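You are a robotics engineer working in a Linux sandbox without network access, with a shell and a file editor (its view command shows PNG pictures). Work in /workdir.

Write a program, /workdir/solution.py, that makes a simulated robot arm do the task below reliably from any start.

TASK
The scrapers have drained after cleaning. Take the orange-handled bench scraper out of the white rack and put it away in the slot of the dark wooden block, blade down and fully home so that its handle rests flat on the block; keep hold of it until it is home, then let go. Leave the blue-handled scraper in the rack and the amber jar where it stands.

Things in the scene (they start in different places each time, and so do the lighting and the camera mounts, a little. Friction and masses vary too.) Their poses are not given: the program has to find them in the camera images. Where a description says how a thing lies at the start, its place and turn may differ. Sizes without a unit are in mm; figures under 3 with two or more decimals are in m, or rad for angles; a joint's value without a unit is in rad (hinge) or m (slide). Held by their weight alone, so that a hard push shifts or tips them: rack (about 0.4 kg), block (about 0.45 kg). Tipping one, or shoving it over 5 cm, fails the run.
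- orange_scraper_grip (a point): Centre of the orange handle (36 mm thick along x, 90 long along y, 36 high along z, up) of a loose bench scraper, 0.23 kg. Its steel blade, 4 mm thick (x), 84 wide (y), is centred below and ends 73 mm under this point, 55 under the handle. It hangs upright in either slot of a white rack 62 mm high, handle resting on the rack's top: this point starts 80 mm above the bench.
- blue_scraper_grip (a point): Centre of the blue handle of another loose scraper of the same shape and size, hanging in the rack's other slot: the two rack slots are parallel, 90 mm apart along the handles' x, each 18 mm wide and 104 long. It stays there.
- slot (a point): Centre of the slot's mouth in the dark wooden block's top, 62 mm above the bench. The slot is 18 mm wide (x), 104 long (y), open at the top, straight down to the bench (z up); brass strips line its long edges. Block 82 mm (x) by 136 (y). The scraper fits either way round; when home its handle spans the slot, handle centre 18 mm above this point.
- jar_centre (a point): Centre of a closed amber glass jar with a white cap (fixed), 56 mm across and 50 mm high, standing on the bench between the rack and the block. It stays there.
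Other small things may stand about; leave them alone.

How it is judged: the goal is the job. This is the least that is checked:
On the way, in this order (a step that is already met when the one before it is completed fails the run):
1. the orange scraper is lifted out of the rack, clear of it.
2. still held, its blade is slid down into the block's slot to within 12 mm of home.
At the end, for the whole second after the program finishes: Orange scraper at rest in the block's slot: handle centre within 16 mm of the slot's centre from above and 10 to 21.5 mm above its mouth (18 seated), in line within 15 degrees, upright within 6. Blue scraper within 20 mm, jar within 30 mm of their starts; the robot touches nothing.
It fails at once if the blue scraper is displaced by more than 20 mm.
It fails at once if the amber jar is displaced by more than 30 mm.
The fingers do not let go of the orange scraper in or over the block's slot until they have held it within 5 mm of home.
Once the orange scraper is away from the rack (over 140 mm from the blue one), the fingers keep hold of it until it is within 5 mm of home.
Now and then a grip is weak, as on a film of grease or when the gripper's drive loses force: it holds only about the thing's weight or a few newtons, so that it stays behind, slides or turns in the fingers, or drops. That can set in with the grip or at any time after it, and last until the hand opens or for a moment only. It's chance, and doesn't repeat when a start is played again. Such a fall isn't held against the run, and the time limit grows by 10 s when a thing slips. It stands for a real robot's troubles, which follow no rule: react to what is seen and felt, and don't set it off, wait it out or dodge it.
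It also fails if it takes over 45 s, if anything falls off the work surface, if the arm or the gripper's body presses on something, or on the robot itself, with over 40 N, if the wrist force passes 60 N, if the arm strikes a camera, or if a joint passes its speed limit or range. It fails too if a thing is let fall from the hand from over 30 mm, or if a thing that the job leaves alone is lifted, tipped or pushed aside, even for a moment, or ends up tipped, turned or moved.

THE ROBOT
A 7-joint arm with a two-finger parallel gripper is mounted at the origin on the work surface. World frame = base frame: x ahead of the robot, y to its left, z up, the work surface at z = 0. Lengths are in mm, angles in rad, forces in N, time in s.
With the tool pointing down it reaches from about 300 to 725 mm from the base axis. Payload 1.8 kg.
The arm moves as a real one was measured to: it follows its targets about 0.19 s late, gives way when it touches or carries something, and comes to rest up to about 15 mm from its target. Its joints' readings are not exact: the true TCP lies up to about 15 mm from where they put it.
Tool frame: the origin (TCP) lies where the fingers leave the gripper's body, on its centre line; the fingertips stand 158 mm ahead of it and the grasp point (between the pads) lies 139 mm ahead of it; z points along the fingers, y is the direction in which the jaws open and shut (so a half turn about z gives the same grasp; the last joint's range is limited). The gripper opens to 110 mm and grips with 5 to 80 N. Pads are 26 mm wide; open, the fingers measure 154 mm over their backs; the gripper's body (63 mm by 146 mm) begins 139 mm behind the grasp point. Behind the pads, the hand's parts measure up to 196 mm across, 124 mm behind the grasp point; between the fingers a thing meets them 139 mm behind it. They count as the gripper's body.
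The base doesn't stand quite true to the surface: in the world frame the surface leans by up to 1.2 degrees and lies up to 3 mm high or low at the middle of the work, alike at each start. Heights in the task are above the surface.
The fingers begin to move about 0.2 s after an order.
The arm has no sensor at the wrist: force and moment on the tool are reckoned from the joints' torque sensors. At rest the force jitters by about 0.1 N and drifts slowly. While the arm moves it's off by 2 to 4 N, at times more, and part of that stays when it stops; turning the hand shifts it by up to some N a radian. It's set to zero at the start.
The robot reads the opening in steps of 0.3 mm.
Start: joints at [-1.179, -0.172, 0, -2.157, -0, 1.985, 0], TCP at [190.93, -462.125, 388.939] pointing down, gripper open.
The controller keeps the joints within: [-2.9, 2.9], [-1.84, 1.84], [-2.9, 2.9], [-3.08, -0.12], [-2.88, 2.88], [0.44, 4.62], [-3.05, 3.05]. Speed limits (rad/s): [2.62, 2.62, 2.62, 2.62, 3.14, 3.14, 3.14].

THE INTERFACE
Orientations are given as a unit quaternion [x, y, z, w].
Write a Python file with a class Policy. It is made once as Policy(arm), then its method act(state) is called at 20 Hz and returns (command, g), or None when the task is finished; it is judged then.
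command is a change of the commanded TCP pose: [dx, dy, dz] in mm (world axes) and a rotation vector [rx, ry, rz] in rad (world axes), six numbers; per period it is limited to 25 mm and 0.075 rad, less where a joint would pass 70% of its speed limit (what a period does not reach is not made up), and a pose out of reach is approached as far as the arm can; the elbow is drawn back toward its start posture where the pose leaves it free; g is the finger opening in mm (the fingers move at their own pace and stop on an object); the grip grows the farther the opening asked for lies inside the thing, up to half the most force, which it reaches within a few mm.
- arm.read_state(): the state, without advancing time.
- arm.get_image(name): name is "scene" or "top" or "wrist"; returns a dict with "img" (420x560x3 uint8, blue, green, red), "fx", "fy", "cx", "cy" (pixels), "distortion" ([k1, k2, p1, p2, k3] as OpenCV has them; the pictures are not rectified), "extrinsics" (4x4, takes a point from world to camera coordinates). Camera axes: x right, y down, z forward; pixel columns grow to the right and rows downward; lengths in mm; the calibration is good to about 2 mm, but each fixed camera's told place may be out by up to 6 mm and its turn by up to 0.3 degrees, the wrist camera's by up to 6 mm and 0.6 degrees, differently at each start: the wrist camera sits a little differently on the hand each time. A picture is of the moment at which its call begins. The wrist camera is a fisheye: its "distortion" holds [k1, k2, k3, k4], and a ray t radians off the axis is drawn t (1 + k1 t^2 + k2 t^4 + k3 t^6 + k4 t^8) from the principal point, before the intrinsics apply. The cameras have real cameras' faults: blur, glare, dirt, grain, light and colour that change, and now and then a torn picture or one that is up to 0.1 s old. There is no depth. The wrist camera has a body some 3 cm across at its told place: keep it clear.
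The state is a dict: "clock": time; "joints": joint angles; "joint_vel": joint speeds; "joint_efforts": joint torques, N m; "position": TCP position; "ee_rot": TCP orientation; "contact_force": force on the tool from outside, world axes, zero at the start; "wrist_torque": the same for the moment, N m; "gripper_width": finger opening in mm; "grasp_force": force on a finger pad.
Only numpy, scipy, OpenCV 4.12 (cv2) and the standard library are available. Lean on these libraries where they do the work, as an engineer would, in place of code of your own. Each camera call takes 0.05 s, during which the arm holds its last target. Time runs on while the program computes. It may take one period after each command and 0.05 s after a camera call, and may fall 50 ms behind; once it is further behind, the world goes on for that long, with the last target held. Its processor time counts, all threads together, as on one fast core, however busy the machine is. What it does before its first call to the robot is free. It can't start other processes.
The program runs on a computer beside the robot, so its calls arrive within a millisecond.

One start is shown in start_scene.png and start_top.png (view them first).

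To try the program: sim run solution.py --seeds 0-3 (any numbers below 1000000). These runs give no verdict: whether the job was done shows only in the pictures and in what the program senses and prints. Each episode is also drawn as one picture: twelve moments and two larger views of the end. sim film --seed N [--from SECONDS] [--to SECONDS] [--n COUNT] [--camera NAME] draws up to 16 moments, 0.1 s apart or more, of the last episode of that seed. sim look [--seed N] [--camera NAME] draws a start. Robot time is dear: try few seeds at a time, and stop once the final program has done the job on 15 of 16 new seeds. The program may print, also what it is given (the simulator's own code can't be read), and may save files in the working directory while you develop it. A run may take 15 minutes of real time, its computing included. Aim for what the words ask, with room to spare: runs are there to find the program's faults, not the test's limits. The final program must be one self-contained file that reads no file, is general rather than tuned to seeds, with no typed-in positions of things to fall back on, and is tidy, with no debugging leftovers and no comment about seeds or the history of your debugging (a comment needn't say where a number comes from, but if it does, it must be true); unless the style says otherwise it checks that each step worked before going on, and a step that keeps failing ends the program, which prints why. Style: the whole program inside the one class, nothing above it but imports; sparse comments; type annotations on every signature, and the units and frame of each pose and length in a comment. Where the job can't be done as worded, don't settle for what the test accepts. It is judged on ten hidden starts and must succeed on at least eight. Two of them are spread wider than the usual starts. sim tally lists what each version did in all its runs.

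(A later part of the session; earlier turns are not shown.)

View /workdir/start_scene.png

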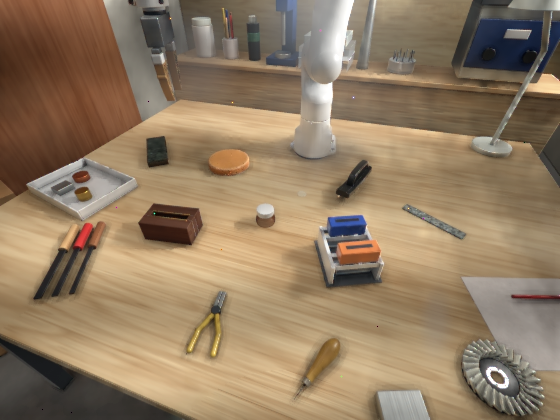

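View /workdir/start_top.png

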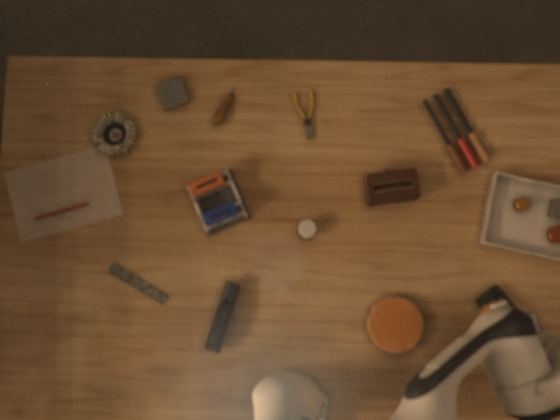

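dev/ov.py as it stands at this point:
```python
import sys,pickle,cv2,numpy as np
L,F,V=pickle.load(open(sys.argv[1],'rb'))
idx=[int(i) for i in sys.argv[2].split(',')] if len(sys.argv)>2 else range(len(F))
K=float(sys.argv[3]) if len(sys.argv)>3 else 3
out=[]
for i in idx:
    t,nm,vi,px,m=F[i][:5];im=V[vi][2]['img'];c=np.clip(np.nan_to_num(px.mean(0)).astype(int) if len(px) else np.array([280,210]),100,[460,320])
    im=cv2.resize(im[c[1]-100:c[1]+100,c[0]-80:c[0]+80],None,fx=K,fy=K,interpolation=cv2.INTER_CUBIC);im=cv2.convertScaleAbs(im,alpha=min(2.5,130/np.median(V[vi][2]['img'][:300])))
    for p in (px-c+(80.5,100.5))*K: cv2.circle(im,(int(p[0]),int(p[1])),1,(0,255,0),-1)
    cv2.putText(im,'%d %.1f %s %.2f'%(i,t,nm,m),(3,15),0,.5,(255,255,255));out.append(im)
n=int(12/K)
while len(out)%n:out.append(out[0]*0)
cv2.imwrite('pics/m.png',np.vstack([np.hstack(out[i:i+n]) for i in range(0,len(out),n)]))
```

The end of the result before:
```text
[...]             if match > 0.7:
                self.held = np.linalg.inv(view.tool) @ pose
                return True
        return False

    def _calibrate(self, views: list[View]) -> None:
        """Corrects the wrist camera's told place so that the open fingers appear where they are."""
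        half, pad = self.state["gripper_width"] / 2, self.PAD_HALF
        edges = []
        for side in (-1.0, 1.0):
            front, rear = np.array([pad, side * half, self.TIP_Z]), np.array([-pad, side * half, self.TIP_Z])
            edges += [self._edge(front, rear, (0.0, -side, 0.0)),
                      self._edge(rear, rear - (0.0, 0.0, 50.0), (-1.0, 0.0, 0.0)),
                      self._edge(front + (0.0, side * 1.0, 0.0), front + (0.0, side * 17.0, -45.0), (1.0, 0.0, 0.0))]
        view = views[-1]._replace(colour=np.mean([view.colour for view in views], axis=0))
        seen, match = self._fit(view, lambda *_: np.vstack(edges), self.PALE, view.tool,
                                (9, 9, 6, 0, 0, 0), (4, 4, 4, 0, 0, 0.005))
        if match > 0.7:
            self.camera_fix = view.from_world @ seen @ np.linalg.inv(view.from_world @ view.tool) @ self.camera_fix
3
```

```bash
cd /workdir; python3 - <<'E'
import pickle,numpy as np,cv2
from scipy.spatial.transform import Rotation as R
np.set_printoptions(precision=1,suppress=True,linewidth=200)
L,F,V=pickle.load(open('data/r_1799221150354.pkl','rb'))
for i,(t,nm,vi,px,m,p0,p1,held,se,sp) in enumerate(F):
    if nm=='_handleH':
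        st=V[vi][1];T=np.eye(4);T[:3,:3]=R.from_quat(st['ee_rot']).as_matrix();T[:3,3]=st['position'];h=np.linalg.inv(T)@p1
        print(i,round(t,1),round(m,2),h[:3,3],round(np.degrees(h[2,0]),1))
L,F,V=pickle.load(open('data/r_1799221217821.pkl','rb'))
print([st['position']+R.from_quat(st['ee_rot']).apply([0,0,219]) for st,_,_,h in L if h is not None][::8])
o=[]
for f in ('data/r_1799221151628.pkl','data/r_1799221157092.pkl'):
    L,F,V=pickle.load(open(f,'rb'));o.append(np.hstack([cv2.resize(cv2.convertScaleAbs(V[i][2]['img'][160:320,160:400],alpha=130/np.median(V[0][2]['img'])),None,fx=3,fy=3) for i in (0,-1)]))
cv2.imwrite('pics/m2.png',np.vstack(o))
E
python3 dev/ov.py data/r_1799221150354.pkl 14,15,18,19,20,21 4
```

View /workdir/pics/m.png

View /workdir/pics/m2.png

```text
8 8.1 1.0 [  0.7   0.3 145.6] 0.4
9 8.1 1.0 [  0.8   0.3 145.4] 0.2
10 8.9 1.0 [  0.8   0.3 145.5] 0.2
11 8.9 1.0 [  0.8   0.2 145.6] 0.2
12 10.0 1.0 [  0.9   0.2 145.3] 0.1
13 10.0 1.0 [  0.8   0.2 145.5] 0.2
14 13.1 1.0 [  1.9   0.4 142.6] -2.0
15 13.1 0.96 [  0.4   0.2 145.8] 0.2
18 16.8 0.77 [ -5.9  -0.3 153.2] 11.5
[array([466.5, 121. ,   6.1]), array([466.8, 121.1,   6.5]), array([468.2, 120.7,  19.4]), array([463.4, 118.6,  29.8]), array([466.6, 117.9,  82.4]), array([465. , 117.1, 114.5]), array([466.4, 102.3, 114.2]), array([474.3,  34.5, 114.9]), array([471.7, -67.8, 114.9]), array([ 474.9, -176.2,  118.7]), array([ 477.4, -274.4,  117.9]), array([ 480.9, -332. ,  116.7]), array([ 484.9, -339. ,  115.7]), array([ 485.7, -338.8,  110. ]), array([ 489.5, -340.1,   94.3]), array([ 491.1, -341.3,   76.9]), array([ 490.8, -339.8,   59.3]), array([ 491. , -339.9,   41.2]), array([ 491.2, -339.6,   23.3]), array([ 491.2, -339.4,    7.5]), array([ 492.1, -339.2,    1.7]), array([ 492.7, -339.2,    1.1]), array([ 492.7, -339.1,    0.7])]
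```

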